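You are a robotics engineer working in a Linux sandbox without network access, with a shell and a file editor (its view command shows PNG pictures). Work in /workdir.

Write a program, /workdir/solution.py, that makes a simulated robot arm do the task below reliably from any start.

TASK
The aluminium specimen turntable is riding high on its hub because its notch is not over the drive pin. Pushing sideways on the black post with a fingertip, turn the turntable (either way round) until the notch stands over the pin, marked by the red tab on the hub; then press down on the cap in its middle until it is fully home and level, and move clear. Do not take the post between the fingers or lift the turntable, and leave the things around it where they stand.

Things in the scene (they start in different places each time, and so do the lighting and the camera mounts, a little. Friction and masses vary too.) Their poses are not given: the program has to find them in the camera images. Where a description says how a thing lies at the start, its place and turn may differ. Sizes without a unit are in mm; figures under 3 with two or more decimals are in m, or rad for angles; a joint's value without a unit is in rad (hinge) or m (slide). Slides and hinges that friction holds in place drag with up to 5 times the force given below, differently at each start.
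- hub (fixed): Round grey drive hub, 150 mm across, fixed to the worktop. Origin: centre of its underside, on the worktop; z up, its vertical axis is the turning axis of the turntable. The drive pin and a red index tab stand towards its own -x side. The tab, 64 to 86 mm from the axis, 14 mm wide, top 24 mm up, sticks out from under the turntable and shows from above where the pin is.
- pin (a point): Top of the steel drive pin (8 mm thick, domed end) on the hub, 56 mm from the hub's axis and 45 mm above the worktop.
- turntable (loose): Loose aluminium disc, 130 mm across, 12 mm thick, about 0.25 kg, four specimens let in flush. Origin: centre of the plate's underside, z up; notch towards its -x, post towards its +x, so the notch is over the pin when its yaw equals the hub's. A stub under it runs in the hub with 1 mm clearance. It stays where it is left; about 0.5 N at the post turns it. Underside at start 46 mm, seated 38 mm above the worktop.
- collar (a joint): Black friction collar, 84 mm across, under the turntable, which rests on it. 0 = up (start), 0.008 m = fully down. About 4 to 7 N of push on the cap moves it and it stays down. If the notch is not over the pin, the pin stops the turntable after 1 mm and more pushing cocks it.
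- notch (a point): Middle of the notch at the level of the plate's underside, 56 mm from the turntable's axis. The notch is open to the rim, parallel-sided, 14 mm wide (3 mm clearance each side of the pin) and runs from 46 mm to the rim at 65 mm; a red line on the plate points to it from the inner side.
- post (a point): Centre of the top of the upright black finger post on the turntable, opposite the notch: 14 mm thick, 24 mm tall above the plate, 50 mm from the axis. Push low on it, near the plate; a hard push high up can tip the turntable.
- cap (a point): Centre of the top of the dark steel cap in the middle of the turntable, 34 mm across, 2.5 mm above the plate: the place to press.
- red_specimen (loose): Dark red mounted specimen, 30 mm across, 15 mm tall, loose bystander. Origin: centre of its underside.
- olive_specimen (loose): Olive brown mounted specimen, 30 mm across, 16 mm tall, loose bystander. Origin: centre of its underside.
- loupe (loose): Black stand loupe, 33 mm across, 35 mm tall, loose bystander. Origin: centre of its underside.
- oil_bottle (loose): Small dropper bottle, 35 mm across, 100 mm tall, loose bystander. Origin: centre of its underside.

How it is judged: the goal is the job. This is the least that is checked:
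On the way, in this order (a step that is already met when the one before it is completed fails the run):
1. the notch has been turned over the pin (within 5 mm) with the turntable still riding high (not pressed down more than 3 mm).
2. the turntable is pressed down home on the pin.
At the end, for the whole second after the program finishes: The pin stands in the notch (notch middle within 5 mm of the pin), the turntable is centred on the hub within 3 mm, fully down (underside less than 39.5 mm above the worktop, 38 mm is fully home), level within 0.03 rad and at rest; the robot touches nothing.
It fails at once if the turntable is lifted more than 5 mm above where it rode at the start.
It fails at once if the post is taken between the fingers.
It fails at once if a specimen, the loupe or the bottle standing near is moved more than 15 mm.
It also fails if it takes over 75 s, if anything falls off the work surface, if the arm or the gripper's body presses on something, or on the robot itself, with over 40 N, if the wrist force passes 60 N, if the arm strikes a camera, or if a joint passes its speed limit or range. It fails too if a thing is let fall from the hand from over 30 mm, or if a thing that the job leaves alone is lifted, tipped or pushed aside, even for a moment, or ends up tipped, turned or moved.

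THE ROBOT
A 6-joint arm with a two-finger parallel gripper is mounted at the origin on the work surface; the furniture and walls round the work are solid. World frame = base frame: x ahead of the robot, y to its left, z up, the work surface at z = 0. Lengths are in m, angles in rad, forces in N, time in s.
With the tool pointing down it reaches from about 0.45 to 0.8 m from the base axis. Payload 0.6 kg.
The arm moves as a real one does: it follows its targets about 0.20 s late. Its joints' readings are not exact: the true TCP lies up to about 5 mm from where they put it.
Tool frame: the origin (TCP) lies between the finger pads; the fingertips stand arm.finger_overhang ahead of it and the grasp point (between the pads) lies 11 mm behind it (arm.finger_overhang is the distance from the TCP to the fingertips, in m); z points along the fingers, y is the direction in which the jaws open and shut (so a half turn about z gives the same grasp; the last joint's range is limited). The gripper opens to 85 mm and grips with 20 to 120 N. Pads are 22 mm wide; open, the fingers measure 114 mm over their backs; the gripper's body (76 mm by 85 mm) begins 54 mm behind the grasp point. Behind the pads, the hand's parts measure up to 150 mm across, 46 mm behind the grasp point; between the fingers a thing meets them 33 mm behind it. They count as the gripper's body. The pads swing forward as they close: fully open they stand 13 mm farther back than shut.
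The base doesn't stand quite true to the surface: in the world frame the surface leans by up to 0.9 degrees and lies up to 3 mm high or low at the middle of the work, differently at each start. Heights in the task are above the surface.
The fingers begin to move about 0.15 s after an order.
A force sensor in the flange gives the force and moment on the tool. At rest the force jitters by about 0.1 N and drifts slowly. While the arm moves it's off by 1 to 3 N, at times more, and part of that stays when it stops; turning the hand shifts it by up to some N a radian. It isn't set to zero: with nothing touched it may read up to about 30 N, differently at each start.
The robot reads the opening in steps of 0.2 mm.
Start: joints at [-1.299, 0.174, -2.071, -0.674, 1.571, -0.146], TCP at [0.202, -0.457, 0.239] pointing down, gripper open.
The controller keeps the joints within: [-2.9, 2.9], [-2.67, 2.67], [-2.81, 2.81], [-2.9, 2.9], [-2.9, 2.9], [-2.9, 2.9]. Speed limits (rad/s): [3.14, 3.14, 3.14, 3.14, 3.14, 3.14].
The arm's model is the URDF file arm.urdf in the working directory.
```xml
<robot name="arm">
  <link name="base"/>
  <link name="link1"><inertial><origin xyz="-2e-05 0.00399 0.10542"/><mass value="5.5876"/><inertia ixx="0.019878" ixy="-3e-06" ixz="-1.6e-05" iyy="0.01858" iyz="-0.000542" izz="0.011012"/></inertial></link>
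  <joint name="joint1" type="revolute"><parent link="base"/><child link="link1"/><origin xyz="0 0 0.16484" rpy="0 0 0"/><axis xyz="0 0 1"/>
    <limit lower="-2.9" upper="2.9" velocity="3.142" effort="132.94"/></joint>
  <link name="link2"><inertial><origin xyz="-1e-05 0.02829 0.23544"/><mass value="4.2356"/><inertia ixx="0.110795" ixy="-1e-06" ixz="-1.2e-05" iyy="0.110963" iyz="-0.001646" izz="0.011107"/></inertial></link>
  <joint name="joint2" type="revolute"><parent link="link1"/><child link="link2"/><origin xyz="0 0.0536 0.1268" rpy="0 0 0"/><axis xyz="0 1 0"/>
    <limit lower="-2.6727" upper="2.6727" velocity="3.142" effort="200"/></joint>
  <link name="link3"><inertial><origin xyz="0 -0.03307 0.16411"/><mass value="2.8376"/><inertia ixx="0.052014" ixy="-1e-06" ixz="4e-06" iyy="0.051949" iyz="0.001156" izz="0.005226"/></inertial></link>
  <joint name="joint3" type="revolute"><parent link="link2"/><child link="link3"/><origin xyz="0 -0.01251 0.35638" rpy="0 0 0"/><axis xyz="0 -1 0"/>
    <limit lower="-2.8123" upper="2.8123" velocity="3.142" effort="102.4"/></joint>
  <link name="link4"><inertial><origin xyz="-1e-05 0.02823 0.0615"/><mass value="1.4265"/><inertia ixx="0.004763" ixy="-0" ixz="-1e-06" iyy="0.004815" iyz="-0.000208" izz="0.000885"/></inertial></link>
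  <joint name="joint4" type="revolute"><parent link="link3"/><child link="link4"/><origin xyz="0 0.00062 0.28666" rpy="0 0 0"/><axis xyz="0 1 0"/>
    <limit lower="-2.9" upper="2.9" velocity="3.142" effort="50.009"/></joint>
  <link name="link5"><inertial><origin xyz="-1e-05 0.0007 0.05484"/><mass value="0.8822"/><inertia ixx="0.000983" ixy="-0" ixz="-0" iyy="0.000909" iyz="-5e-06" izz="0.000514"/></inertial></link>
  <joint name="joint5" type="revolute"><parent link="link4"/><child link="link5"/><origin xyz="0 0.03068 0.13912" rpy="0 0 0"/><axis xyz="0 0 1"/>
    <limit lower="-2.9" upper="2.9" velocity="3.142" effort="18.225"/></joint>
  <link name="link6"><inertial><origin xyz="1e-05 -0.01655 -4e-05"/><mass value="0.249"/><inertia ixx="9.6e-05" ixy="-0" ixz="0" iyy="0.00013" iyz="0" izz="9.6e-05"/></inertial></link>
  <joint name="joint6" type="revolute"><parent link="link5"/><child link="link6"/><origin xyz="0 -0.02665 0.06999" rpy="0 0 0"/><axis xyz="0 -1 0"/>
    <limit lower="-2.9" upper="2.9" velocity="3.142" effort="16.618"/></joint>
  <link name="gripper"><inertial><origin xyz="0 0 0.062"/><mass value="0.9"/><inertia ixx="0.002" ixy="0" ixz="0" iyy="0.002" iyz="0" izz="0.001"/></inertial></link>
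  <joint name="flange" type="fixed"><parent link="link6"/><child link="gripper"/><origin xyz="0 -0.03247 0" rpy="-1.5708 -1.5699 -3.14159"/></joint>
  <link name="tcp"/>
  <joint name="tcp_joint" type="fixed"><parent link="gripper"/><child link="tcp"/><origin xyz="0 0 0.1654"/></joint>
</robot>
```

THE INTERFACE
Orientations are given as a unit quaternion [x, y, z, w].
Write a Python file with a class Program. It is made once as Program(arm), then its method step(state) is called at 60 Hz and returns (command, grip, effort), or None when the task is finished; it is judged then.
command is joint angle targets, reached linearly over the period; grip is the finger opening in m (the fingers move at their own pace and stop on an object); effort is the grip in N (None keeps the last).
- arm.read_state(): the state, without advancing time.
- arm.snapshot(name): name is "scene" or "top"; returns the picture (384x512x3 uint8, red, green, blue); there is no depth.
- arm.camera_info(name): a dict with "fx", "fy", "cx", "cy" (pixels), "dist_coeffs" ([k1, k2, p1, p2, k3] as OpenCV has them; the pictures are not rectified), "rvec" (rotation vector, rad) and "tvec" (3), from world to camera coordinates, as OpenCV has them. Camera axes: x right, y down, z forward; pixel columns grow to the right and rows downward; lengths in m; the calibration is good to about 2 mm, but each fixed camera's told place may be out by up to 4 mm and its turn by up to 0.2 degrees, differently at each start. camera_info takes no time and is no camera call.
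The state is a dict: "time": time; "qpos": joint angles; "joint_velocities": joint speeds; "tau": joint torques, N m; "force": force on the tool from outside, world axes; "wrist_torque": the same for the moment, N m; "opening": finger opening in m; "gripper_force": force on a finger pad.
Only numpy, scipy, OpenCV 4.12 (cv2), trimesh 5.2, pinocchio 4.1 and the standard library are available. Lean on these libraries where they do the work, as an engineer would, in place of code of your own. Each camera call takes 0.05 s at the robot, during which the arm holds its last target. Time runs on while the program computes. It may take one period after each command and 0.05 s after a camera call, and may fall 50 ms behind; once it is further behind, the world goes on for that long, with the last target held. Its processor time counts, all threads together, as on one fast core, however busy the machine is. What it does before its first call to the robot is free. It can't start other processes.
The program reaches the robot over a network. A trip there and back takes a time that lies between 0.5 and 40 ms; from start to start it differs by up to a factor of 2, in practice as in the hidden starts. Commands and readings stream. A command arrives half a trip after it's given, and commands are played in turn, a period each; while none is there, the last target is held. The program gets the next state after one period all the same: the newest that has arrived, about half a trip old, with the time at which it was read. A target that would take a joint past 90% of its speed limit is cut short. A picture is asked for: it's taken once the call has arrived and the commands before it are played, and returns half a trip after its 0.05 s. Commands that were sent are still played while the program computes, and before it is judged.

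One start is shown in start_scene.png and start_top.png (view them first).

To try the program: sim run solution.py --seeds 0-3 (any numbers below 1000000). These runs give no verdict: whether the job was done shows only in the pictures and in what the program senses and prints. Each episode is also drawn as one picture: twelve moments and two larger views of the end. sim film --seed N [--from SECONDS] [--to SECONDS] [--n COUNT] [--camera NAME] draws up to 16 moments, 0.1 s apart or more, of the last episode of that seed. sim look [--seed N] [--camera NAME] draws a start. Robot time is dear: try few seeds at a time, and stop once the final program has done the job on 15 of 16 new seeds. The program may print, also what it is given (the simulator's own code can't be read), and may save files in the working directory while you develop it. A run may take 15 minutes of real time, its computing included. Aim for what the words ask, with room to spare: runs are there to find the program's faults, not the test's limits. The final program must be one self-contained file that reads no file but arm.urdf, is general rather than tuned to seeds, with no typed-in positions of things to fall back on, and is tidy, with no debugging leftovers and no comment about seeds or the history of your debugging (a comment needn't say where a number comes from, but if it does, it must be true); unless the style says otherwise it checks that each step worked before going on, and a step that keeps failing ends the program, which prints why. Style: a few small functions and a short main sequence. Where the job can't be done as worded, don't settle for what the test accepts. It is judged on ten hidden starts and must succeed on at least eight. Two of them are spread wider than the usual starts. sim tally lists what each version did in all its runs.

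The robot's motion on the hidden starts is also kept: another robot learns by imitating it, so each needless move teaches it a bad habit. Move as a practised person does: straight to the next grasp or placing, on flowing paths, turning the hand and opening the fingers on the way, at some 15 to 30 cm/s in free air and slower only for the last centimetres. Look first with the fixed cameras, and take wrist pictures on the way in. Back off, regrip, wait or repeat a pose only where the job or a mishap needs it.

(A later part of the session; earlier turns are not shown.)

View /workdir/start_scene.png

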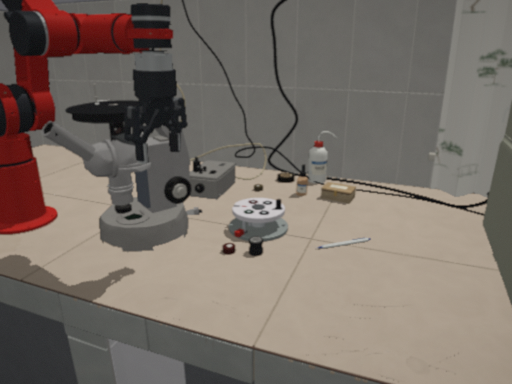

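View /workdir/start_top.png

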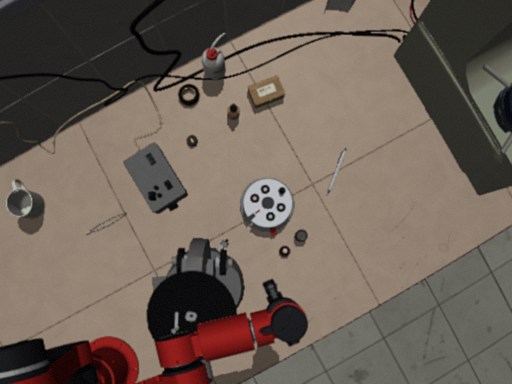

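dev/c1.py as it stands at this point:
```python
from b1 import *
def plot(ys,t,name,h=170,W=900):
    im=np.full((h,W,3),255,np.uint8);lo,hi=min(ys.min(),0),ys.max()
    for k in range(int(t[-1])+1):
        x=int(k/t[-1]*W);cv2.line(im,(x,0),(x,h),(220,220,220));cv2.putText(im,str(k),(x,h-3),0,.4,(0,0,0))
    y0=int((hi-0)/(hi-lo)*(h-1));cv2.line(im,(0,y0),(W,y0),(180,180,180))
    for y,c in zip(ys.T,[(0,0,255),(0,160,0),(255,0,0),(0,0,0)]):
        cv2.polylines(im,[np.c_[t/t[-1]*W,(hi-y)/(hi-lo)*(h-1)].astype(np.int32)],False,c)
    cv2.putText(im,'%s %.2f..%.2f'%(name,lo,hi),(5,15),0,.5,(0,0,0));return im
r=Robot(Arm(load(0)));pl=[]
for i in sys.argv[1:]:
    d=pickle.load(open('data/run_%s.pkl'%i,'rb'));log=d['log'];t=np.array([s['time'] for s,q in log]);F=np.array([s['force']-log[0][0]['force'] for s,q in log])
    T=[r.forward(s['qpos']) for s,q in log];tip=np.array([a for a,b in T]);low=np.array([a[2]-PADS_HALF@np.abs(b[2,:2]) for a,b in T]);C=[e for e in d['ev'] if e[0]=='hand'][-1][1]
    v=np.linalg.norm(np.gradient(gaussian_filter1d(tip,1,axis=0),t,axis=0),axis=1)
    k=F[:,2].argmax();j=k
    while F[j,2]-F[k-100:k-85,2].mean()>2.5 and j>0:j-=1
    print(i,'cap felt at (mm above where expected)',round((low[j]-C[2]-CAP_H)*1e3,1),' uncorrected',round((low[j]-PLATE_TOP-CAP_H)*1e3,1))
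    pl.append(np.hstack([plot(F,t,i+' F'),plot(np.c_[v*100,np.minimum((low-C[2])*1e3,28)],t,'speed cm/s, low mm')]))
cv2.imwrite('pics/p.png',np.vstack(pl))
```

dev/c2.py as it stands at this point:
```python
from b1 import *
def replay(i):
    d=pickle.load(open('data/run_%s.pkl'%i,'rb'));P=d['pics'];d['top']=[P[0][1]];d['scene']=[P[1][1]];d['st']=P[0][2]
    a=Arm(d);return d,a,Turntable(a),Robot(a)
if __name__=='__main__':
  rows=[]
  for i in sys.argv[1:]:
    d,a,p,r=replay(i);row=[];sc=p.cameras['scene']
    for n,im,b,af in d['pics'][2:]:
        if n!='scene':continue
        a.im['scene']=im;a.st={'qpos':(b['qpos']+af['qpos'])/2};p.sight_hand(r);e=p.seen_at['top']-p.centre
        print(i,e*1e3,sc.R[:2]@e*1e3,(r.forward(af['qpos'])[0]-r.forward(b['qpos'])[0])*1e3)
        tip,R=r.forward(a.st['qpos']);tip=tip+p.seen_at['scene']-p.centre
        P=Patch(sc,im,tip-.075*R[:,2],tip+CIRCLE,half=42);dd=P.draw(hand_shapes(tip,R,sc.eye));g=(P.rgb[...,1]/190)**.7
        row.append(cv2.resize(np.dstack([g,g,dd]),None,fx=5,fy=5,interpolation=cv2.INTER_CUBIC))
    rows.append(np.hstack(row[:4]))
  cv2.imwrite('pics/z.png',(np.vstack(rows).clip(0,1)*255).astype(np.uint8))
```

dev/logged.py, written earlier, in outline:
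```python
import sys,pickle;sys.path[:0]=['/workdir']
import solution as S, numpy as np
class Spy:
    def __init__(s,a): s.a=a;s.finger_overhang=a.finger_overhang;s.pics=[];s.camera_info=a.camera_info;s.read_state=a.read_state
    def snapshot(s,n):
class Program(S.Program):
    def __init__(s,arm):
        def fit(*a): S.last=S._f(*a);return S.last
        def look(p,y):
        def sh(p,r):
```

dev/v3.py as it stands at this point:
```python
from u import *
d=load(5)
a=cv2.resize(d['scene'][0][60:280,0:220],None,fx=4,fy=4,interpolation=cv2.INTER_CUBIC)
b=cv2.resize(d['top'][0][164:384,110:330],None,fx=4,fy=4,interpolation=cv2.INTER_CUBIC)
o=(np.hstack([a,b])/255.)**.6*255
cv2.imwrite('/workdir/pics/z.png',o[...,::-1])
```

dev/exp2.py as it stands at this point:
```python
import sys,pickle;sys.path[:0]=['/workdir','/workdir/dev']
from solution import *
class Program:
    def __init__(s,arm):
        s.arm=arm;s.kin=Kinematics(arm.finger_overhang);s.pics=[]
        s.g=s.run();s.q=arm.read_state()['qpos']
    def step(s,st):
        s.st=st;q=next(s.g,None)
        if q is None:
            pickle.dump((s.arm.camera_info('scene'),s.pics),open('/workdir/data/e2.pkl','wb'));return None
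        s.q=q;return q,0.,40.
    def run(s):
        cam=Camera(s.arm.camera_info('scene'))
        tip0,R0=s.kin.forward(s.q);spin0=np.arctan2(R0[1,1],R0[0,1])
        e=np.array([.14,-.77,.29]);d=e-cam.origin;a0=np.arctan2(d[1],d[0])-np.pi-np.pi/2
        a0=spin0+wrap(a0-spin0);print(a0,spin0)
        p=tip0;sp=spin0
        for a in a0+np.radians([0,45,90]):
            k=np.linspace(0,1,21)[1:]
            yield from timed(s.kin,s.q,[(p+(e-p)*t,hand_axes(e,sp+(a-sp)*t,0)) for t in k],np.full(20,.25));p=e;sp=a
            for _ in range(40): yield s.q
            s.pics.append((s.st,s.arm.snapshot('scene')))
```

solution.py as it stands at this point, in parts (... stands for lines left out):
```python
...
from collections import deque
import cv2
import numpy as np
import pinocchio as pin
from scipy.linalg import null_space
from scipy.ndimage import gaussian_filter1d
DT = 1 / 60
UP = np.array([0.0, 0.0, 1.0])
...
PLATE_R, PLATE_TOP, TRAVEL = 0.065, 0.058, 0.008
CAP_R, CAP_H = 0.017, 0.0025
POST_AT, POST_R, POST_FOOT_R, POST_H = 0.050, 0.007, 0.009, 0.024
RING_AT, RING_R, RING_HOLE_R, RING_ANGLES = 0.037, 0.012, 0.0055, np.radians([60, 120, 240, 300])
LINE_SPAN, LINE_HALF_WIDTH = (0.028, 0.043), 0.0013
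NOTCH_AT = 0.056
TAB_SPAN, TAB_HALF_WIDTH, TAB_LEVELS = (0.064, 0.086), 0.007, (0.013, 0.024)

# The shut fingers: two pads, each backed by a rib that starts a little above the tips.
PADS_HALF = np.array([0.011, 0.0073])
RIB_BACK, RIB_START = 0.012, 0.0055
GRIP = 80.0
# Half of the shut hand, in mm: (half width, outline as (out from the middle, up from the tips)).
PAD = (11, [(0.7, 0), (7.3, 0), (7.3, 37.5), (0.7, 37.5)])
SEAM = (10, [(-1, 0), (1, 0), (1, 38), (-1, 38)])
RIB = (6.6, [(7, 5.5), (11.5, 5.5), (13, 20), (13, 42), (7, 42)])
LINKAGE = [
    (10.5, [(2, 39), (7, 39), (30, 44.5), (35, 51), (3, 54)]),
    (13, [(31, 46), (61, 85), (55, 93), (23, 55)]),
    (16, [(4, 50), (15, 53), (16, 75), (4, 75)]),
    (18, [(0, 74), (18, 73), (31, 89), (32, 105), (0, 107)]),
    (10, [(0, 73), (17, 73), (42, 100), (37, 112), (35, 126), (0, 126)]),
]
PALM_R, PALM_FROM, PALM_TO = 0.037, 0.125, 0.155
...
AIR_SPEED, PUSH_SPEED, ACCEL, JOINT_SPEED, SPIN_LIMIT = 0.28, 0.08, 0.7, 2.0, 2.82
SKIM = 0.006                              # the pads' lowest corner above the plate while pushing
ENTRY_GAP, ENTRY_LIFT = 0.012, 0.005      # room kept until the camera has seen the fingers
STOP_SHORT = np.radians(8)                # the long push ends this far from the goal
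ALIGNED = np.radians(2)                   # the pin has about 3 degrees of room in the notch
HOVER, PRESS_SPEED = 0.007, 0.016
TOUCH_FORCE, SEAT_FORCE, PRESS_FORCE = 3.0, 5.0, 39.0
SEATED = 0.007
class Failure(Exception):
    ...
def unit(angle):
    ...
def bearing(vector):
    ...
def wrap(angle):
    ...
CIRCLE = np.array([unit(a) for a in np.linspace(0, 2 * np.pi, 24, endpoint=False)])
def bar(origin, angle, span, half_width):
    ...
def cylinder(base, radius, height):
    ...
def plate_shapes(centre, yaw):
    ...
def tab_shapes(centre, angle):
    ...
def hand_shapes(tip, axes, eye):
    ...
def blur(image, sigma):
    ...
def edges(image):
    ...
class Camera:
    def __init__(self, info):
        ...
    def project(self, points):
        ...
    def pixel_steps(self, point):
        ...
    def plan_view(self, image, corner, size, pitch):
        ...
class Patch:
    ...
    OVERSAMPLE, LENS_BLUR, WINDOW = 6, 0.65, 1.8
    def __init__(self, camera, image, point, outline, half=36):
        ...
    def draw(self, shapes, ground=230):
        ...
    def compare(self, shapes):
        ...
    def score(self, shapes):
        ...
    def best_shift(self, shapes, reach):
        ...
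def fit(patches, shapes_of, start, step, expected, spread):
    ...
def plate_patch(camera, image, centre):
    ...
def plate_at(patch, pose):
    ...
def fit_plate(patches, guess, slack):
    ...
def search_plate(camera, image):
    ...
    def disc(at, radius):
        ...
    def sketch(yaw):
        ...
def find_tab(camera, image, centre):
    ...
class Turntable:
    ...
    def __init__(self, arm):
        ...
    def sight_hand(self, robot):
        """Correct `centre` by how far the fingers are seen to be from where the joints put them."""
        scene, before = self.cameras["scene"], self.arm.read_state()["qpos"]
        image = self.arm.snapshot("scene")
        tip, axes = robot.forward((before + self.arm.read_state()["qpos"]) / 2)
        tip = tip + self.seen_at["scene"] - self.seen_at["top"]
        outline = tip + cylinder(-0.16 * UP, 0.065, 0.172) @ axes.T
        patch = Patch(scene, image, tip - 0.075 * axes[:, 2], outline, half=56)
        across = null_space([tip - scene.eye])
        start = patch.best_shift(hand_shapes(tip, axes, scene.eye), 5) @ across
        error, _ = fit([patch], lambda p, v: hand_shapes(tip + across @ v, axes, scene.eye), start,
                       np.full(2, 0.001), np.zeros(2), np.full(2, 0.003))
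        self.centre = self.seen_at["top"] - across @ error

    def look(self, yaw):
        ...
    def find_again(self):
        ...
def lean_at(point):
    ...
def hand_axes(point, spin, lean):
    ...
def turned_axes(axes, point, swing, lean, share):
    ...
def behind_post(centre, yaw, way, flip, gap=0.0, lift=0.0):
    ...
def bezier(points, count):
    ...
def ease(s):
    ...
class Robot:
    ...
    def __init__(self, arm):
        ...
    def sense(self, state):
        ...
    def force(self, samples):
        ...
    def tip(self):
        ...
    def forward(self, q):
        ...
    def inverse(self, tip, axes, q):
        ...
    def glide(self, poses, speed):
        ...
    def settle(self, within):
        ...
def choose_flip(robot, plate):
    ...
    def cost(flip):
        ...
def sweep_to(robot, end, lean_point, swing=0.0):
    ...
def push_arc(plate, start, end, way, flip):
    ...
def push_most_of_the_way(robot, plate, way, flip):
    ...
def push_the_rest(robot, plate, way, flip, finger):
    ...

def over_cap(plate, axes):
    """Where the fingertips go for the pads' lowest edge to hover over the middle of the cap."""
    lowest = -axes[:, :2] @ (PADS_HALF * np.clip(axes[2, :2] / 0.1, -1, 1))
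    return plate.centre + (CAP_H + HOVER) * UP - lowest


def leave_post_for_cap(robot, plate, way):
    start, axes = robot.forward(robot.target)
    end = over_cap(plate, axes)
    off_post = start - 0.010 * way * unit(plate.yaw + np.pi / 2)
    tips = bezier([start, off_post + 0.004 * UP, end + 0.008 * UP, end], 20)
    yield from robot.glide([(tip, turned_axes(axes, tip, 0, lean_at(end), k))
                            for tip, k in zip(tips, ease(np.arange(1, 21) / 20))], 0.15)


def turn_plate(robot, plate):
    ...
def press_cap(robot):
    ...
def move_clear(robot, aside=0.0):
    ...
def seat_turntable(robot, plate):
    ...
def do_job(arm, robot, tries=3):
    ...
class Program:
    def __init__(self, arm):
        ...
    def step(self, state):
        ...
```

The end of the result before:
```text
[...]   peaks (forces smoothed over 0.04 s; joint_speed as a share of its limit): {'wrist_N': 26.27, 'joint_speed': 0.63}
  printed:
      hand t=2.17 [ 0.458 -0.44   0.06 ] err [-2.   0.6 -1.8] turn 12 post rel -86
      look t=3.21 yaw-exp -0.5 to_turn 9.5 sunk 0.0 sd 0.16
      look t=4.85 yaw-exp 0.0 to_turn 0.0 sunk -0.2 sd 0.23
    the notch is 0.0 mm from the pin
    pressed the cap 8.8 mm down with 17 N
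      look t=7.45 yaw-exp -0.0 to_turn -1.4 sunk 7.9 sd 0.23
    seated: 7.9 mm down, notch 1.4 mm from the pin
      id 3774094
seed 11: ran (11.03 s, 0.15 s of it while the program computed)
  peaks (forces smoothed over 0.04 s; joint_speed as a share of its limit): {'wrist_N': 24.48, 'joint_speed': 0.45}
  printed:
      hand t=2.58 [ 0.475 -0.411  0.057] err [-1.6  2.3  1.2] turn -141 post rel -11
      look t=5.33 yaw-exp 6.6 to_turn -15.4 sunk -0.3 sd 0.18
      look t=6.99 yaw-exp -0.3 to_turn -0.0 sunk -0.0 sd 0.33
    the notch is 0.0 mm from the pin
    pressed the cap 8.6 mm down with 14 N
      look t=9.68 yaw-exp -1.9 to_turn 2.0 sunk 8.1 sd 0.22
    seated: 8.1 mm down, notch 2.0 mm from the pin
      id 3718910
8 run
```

```bash
cd /workdir; python3 dev/c1.py 3639774 3634216 3890647 3857850 3656311 3587867 3774094 3718910; cat > dev/c3.py <<'E'
from c2 import *
L=[]
for spec in sys.argv[1:]:
    i,k=spec.split(':');d,a,p,r=replay(i);sc=p.cameras['scene'];n,im,b,af=[x for x in d['pics'][2:] if x[0]=='scene'][int(k)]
    tip,R=r.forward(b['qpos']);u=sc.project(tip+p.seen_at['scene']-p.centre)[0].astype(int)-(20,24)
    z=cv2.resize(im[u[1]:u[1]+40,u[0]:u[0]+40],None,fx=11,fy=11,interpolation=cv2.INTER_LANCZOS4)[...,::-1]
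    L.append((255*(z/255.)**.6).astype(np.uint8))
while len(L)%4:L.append(L[0]*0)
cv2.imwrite('pics/z.png',np.vstack([np.hstack(L[k:k+4]) for k in range(0,len(L),4)]))
E
python3 dev/c3.py 3639774:1 3639774:4 3718910:1 3634216:1 3890647:1 3857850:1 3656311:1 3551765:1
```

View /workdir/pics/p.png

View /workdir/pics/z.png

```text
3639774 cap felt at (mm above where expected) 0.7  uncorrected 3.2
3634216 cap felt at (mm above where expected) 0.1  uncorrected 0.0
3890647 cap felt at (mm above where expected) 0.7  uncorrected 3.2
3857850 cap felt at (mm above where expected) 1.8  uncorrected 3.5
3656311 cap felt at (mm above where expected) 0.3  uncorrected 0.1
3587867 cap felt at (mm above where expected) 3.5  uncorrected -0.5
3774094 cap felt at (mm above where expected) 1.0  uncorrected 2.8
3718910 cap felt at (mm above where expected) -0.4  uncorrected -1.6
```

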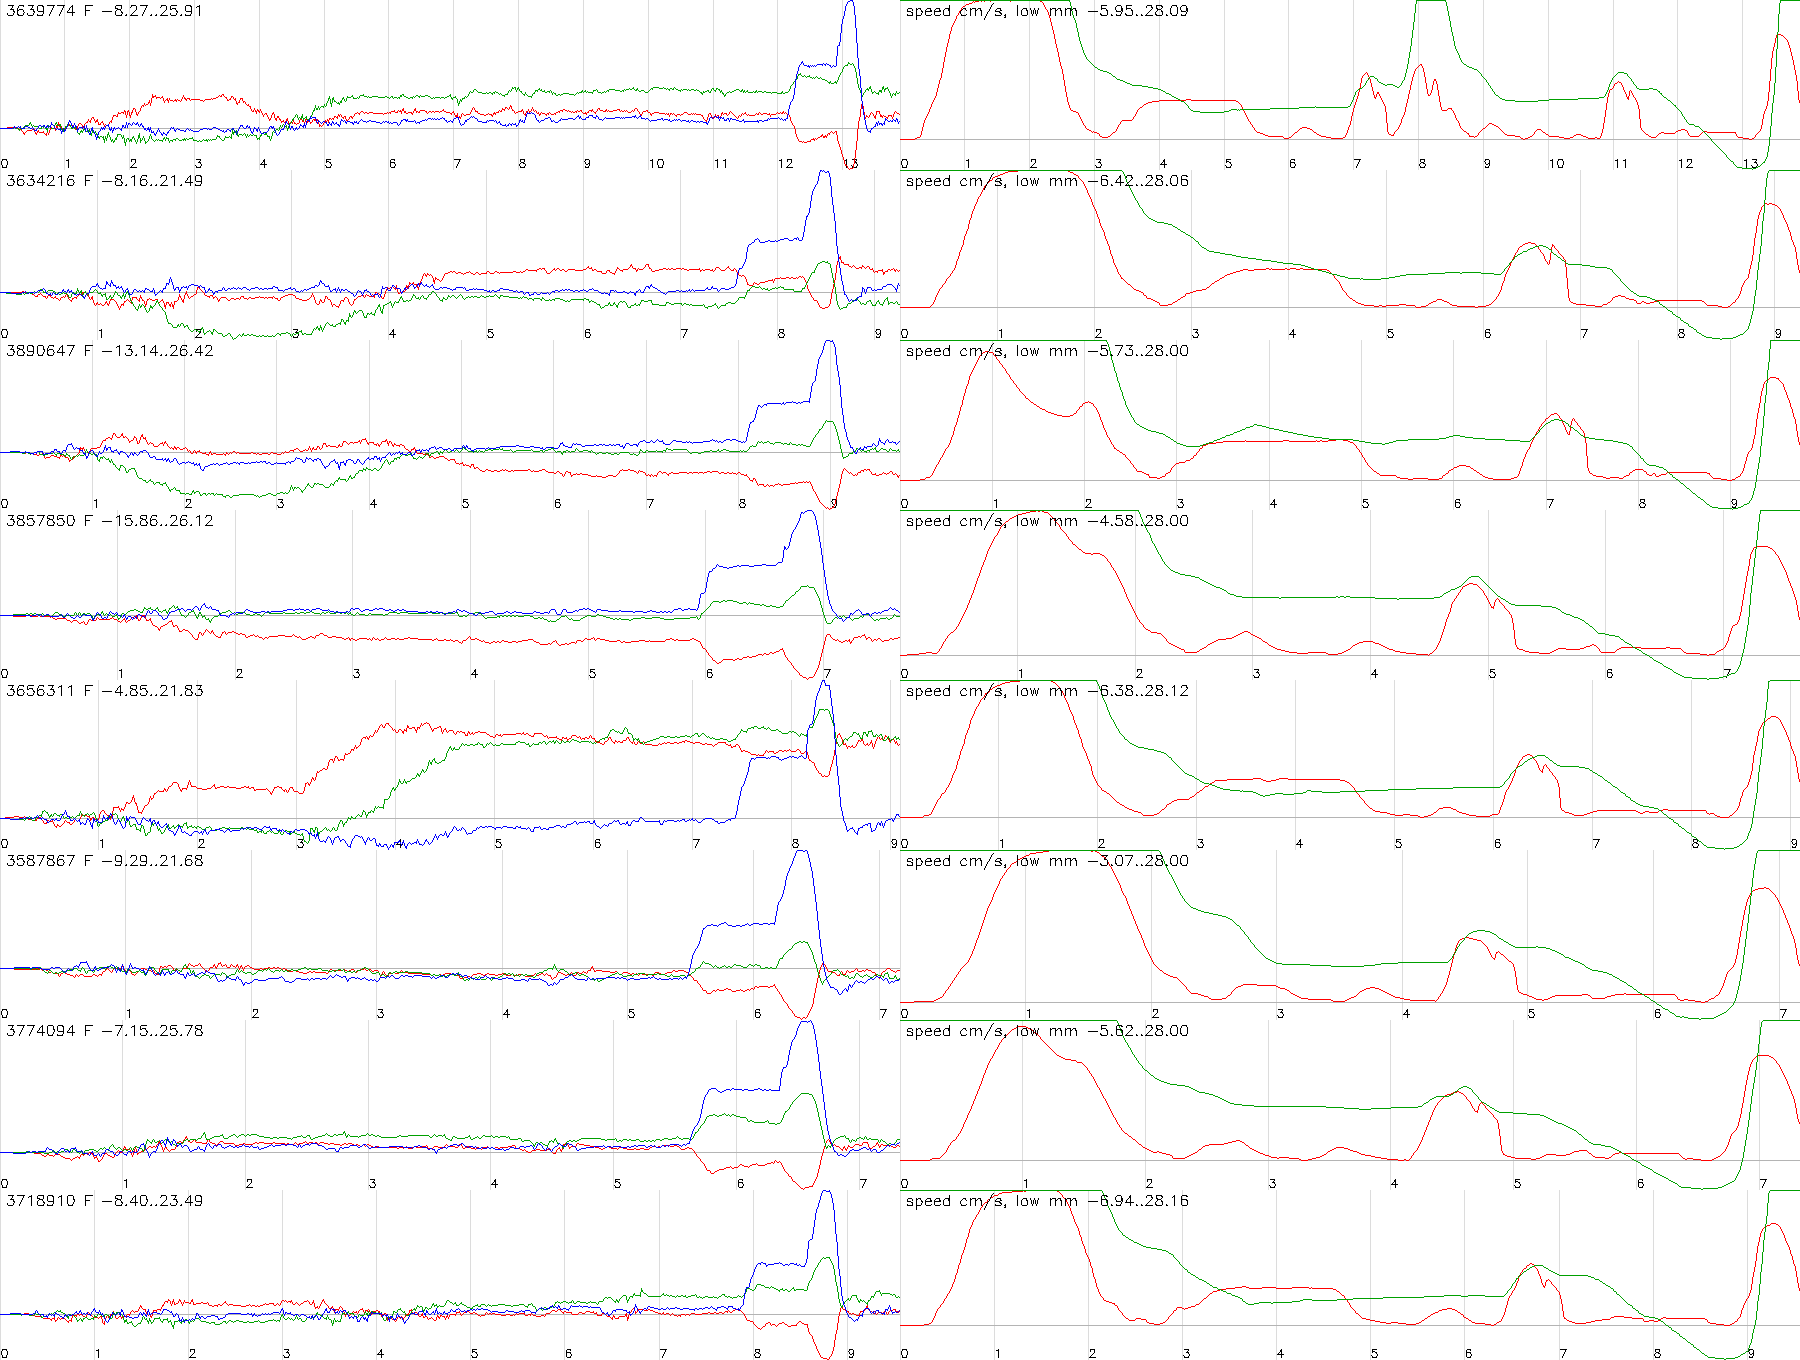

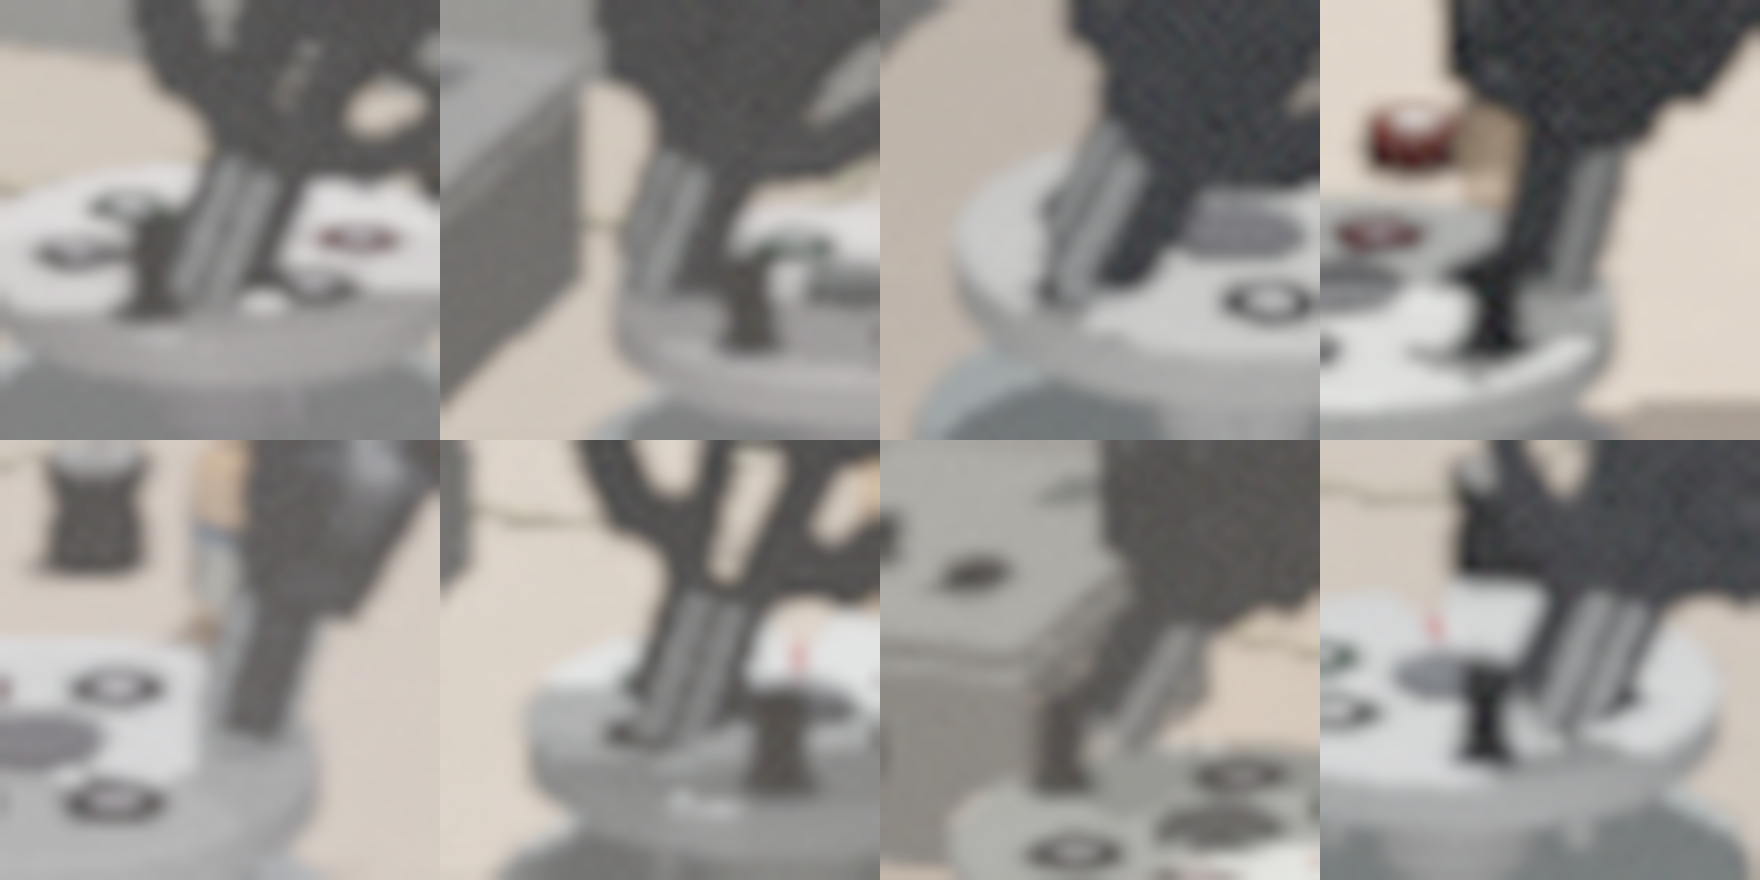

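```bash
cd /workdir; python3 - <<'E'
s=open('solution.py').read()
def rep(a,b):
    global s
    assert a in s,a
    s=s.replace(a,b)
rep('''def leave_post_for_cap(robot, plate, way):
''','''def leave_post_for_cap(robot, plate, way):
    """Ease back off the post and curve inwards past it, so that the rib does not brush it."""
''')
rep('''    off_post = start - 0.010 * way * unit(plate.yaw + np.pi / 2)
    tips = bezier([start, off_post + 0.004 * UP, end + 0.008 * UP, end], 20)
''','''    off_post = start - 0.014 * way * unit(plate.yaw + np.pi / 2) + 0.003 * UP
    tips = bezier([start, off_post, off_post - 0.03 * unit(plate.yaw), end + 0.008 * UP, end], 20)
''')
rep('''        error, _ = fit([patch], lambda p, v: hand_shapes(tip + across @ v, axes, scene.eye), start,
                       np.full(2, 0.001), np.zeros(2), np.full(2, 0.003))
        self.centre = self.seen_at["top"] - across @ error
''','''        seen, _ = fit([patch], lambda p, v: hand_shapes(tip + across @ v, axes, scene.eye), start,
                      np.full(2, 0.001), np.zeros(2), np.full(2, 0.003))
        gain = HAND_DOUBT[:, None] ** 2 * across    # the likeliest error in space that looks like this
        self.centre = self.seen_at["top"] - gain @ np.linalg.solve(across.T @ gain, seen)
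''')
rep("GRIP = 80.0\n","GRIP = 80.0\nHAND_DOUBT = np.array([0.003, 0.003, 0.002])    # usual error of the hand's place against the plate's\n")
open('solution.py','w').write(s)
E
cat > dev/fault.py <<'E'
import sys;sys.path[:0]=['/workdir','/workdir/dev']
import logged, solution as S
class Program(logged.Program):
    def __init__(s,arm):
        super().__init__(arm);look=S.Turntable.look;n=[0]
        def bad(p,y):
            n[0]+=1
            if n[0]==1: raise S.Failure('injected: unreadable')
            look(p,y)
        S.Turntable.look=bad
        press=S.press_cap
        def weak(r):
            S.press_cap=press
            for k,q in enumerate(press(r)):
                if k>45: return
                yield q
        S.press_cap=weak
E
sim run dev/logged.py --seeds 4,8,11 | grep -v drawn; sim run dev/fault.py --seeds 12
```

```text
seed 4: ran (11.52 s, 0.13 s of it while the program computed)
  peaks (forces smoothed over 0.04 s; joint_speed as a share of its limit): {'wrist_N': 24.75, 'joint_speed': 0.45}
  printed:
      hand t=3.05 [ 0.582 -0.289  0.061] err [-3.3  0.2 -2.6] turn -154 post rel 22
      look t=5.88 yaw-exp 0.6 to_turn -8.7 sunk 0.0 sd 0.37
      look t=7.49 yaw-exp 0.0 to_turn -0.4 sunk -0.1 sd 0.34
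    the notch is 0.4 mm from the pin
    pressed the cap 8.7 mm down with 16 N
      look t=10.22 yaw-exp -1.0 to_turn 0.4 sunk 8.3 sd 0.21
    seated: 8.3 mm down, notch 0.4 mm from the pin
      id 3639774
seed 8: ran (10.67 s, 0.12 s of it while the program computed)
  peaks (forces smoothed over 0.04 s; joint_speed as a share of its limit): {'wrist_N': 24.69, 'joint_speed': 0.45}
  printed:
      hand t=2.41 [ 0.467 -0.322  0.058] err [-0.   0.2  0.2] turn 148 post rel -3
      look t=5.19 yaw-exp 1.5 to_turn 7.0 sunk 0.1 sd 0.19
      look t=6.70 yaw-exp 1.3 to_turn -1.5 sunk -0.0 sd 0.42
    the notch is 1.5 mm from the pin
    pressed the cap 8.7 mm down with 15 N
      look t=9.37 yaw-exp -1.6 to_turn 0.0 sunk 7.8 sd 0.40
    seated: 7.8 mm down, notch 0.0 mm from the pin
      id 3656311
seed 11: ran (11.11 s, 0.14 s of it while the program computed)
  peaks (forces smoothed over 0.04 s; joint_speed as a share of its limit): {'wrist_N': 25.17, 'joint_speed': 0.45}
  printed:
      hand t=2.58 [ 0.475 -0.412  0.057] err [-1.3  2.6  1. ] turn -141 post rel -11
      look t=5.35 yaw-exp 7.0 to_turn -15.9 sunk -0.4 sd 0.18
      look t=7.04 yaw-exp 1.7 to_turn -1.7 sunk -0.1 sd 0.35
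    the notch is 1.7 mm from the pin
    pressed the cap 8.6 mm down with 14 N
      look t=9.81 yaw-exp -2.4 to_turn 0.7 sunk 7.9 sd 0.22
    seated: 7.9 mm down, notch 0.7 mm from the pin
      id 3718910
3 run
seed 12: ran (20.09 s, 0.25 s of it while the program computed)
  peaks (forces smoothed over 0.04 s; joint_speed as a share of its limit): {'wrist_N': 24.38, 'joint_speed': 0.46}
  printed:
      hand t=2.59 [ 0.476 -0.354  0.058] err [-0.7  0.2 -0.3] turn -137 post rel 38
    standing aside to look again: injected: unreadable
      look t=6.79 yaw-exp 0.3 to_turn -6.7 sunk -0.0 sd 0.11
      hand t=8.53 [ 0.478 -0.354  0.059] err [-2.2  0.2 -1.4] turn -7 post rel -93
      look t=9.35 yaw-exp 0.6 to_turn -7.2 sunk 0.1 sd 0.32
      look t=10.16 yaw-exp 1.3 to_turn -1.9 sunk 0.4 sd 0.27
      look t=11.41 yaw-exp -0.6 to_turn 0.5 sunk -0.1 sd 0.23
    the notch is 0.5 mm from the pin
      look t=13.17 yaw-exp -0.2 to_turn 1.4 sunk 0.1 sd 0.21
    standing aside to look again: the turntable went only 0.1 mm down
      look t=14.55 yaw-exp 2.7 to_turn 2.0 sunk 0.1 sd 0.11
    pressed the cap 8.5 mm down with 15 N
      look t=18.73 yaw-exp 0.6 to_turn 0.9 sunk 7.9 sd 0.18
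    seated: 7.9 mm down, notch 0.9 mm from the pin
      id 3887925
seed 12 drawn, picture: /workdir/pics/film_27_12.png
1 run
```

```bash
cd /workdir; cat > dev/truth.py <<'E'
import sys;sys.path[:0]=['/workdir','/workdir/dev']
import logged, solution as S
def seat(robot,plate):
    yield from S.turn_plate(robot,plate)
    yield from S.move_clear(robot,.18);yield from robot.settle(.01);print('  clear view:');plate.find_again()
S.seat_turntable=seat
Program=logged.Program
E
sim run dev/truth.py --seeds 8,11,13,14 | grep -v -e drawn -e peaks; cat > dev/c4.py <<'E'
from c2 import *
for i in sys.argv[1:]:
    d,a,p,r=replay(i);P=d['pics'][3:];looks=[e for e in d['ev'] if e[0]=='look']
    pairs=[(P[k][1],P[k+1][1]) for k in range(len(P)-1) if P[k][0]=='top' and P[k+1][0]=='scene']
    for (t,s),e in zip(pairs,looks):
        V=[plate_patch(p.cameras[n],im,p.seen_at[n]) for n,im in(('top',t),('scene',s))];o=''
        for v in(V[:1],V[1:],V):
            x,sd=fit_plate(v,(0,0,0,e[2]),(.0008,.0008,.0004));o+=' | %s sd %.2f tt %.1f'%((x-[0,0,0,looks[-1][2]])*[1e3,1e3,1e3,57.3],sd[3]*57.3,57.3*wrap(p.pin_angle-bearing(x[:3]-NOTCH_AT*unit(x[3]))))
        print(i,o)
E
python3 dev/c4.py 3656311 3718910
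```

```text
seed 8: ran (9.66 s, 0.12 s of it while the program computed)
  printed:
      hand t=2.41 [ 0.467 -0.322  0.058] err [-0.   0.2  0.2] turn 148 post rel -3
      look t=5.19 yaw-exp 1.5 to_turn 7.0 sunk 0.1 sd 0.19
      look t=6.70 yaw-exp 1.3 to_turn -1.5 sunk -0.0 sd 0.42
      clear view:
      look t=8.36 yaw-exp 2.6 to_turn -1.4 sunk 0.2 sd 0.11
      id 3656311
seed 11: ran (10.02 s, 0.15 s of it while the program computed)
  printed:
      hand t=2.58 [ 0.475 -0.412  0.057] err [-1.3  2.6  1. ] turn -141 post rel -11
      look t=5.35 yaw-exp 7.0 to_turn -15.9 sunk -0.4 sd 0.18
      look t=7.04 yaw-exp 1.7 to_turn -1.7 sunk -0.1 sd 0.35
      clear view:
      look t=8.72 yaw-exp -3.0 to_turn -0.9 sunk -0.0 sd 0.11
      id 3718910
seed 13: ran (9.65 s, 0.13 s of it while the program computed)
  printed:
      hand t=2.76 [ 0.546 -0.43   0.059] err [-0. -1. -1.] turn -104 post rel 60
      look t=5.12 yaw-exp -1.0 to_turn -7.8 sunk -0.2 sd 0.28
      look t=6.67 yaw-exp 0.5 to_turn -0.6 sunk -0.2 sd 0.27
      clear view:
      look t=8.35 yaw-exp -2.4 to_turn -0.5 sunk -0.3 sd 0.11
      id 3536347
seed 14: ran (24.27 s, 0.24 s of it while the program computed)
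  printed:
      hand t=3.11 [ 0.592 -0.263  0.057] err [-2.1  2.5  0.9] turn 48 post rel 109
      look t=4.67 yaw-exp -0.0 to_turn 8.9 sunk -0.1 sd 0.16
      look t=6.17 yaw-exp 0.5 to_turn -0.5 sunk -0.1 sd 0.36
      clear view:
    standing aside to look again: the turntable is not to be seen from above
      look t=9.08 yaw-exp 3.9 to_turn -0.1 sunk 0.0 sd 0.11
      hand t=11.43 [ 0.593 -0.263  0.057] err [-2.5  2.4  0.5] turn -0 post rel 158
      look t=12.18 yaw-exp -0.4 to_turn -0.2 sunk -0.0 sd 0.54
      look t=13.04 yaw-exp 1.0 to_turn -0.7 sunk -0.1 sd 0.44
      clear view:
    standing aside to look again: the turntable is not to be seen from above
      look t=16.00 yaw-exp 3.9 to_turn -0.1 sunk -0.0 sd 0.12
      hand t=18.33 [ 0.592 -0.263  0.058] err [-2.4  2.2  0.5] turn -0 post rel 158
      look t=19.09 yaw-exp -0.6 to_turn -0.2 sunk -0.0 sd 0.55
      look t=19.96 yaw-exp 1.0 to_turn -0.5 sunk -0.1 sd 0.45
      clear view:
    standing aside to look again: the turntable is not to be seen from above
      look t=22.92 yaw-exp 3.9 to_turn -0.1 sunk -0.0 sd 0.11
    giving up after 3 tries
      id 3539868
4 run
3656311  | [ -0.71   1.     0.02 351.8 ] sd 0.22 tt 6.9 | [ -1.02   1.03  -0.1  351.42] sd 0.39 tt 7.6 | [ -0.8    1.06  -0.11 351.81] sd 0.19 tt 7.0
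3656311  | [ -0.38   0.82   0.01 359.29] sd 0.79 tt -1.0 | [ -0.81   0.74   0.1  360.13] sd 0.53 tt -1.4 | [ -0.7    1.06  -0.02 360.04] sd 0.41 tt -1.5
3656311  | [-0.7   0.83 -0.02 -0.01] sd 0.11 tt -1.4 | [-1.09  0.76 -0.08 -0.02] sd 0.35 tt -1.0 | [-0.71  0.87 -0.2  -0.02] sd 0.11 tt -1.4
3718910  | [-0.53  0.91  0.01 14.77] sd 0.31 tt -15.7 | [-0.19  0.96  0.18 15.49] sd 0.51 tt -16.5 | [-0.35  0.8   0.31 15.14] sd 0.18 tt -16.0
3718910  | [ 0.92  0.25 -0.03  0.13] sd 0.84 tt -0.6 | [0.05 0.3  0.44 0.31] sd 0.39 tt -0.6 | [0.53 0.65 0.2  0.52] sd 0.34 tt -1.3
3718910  | [ 0.65  0.78 -0.25 -0.03] sd 0.11 tt -0.9 | [0.25 0.26 0.31 0.07] sd 0.28 tt -0.4 | [ 0.62  0.78  0.03 -0.  ] sd 0.11 tt -0.9
```

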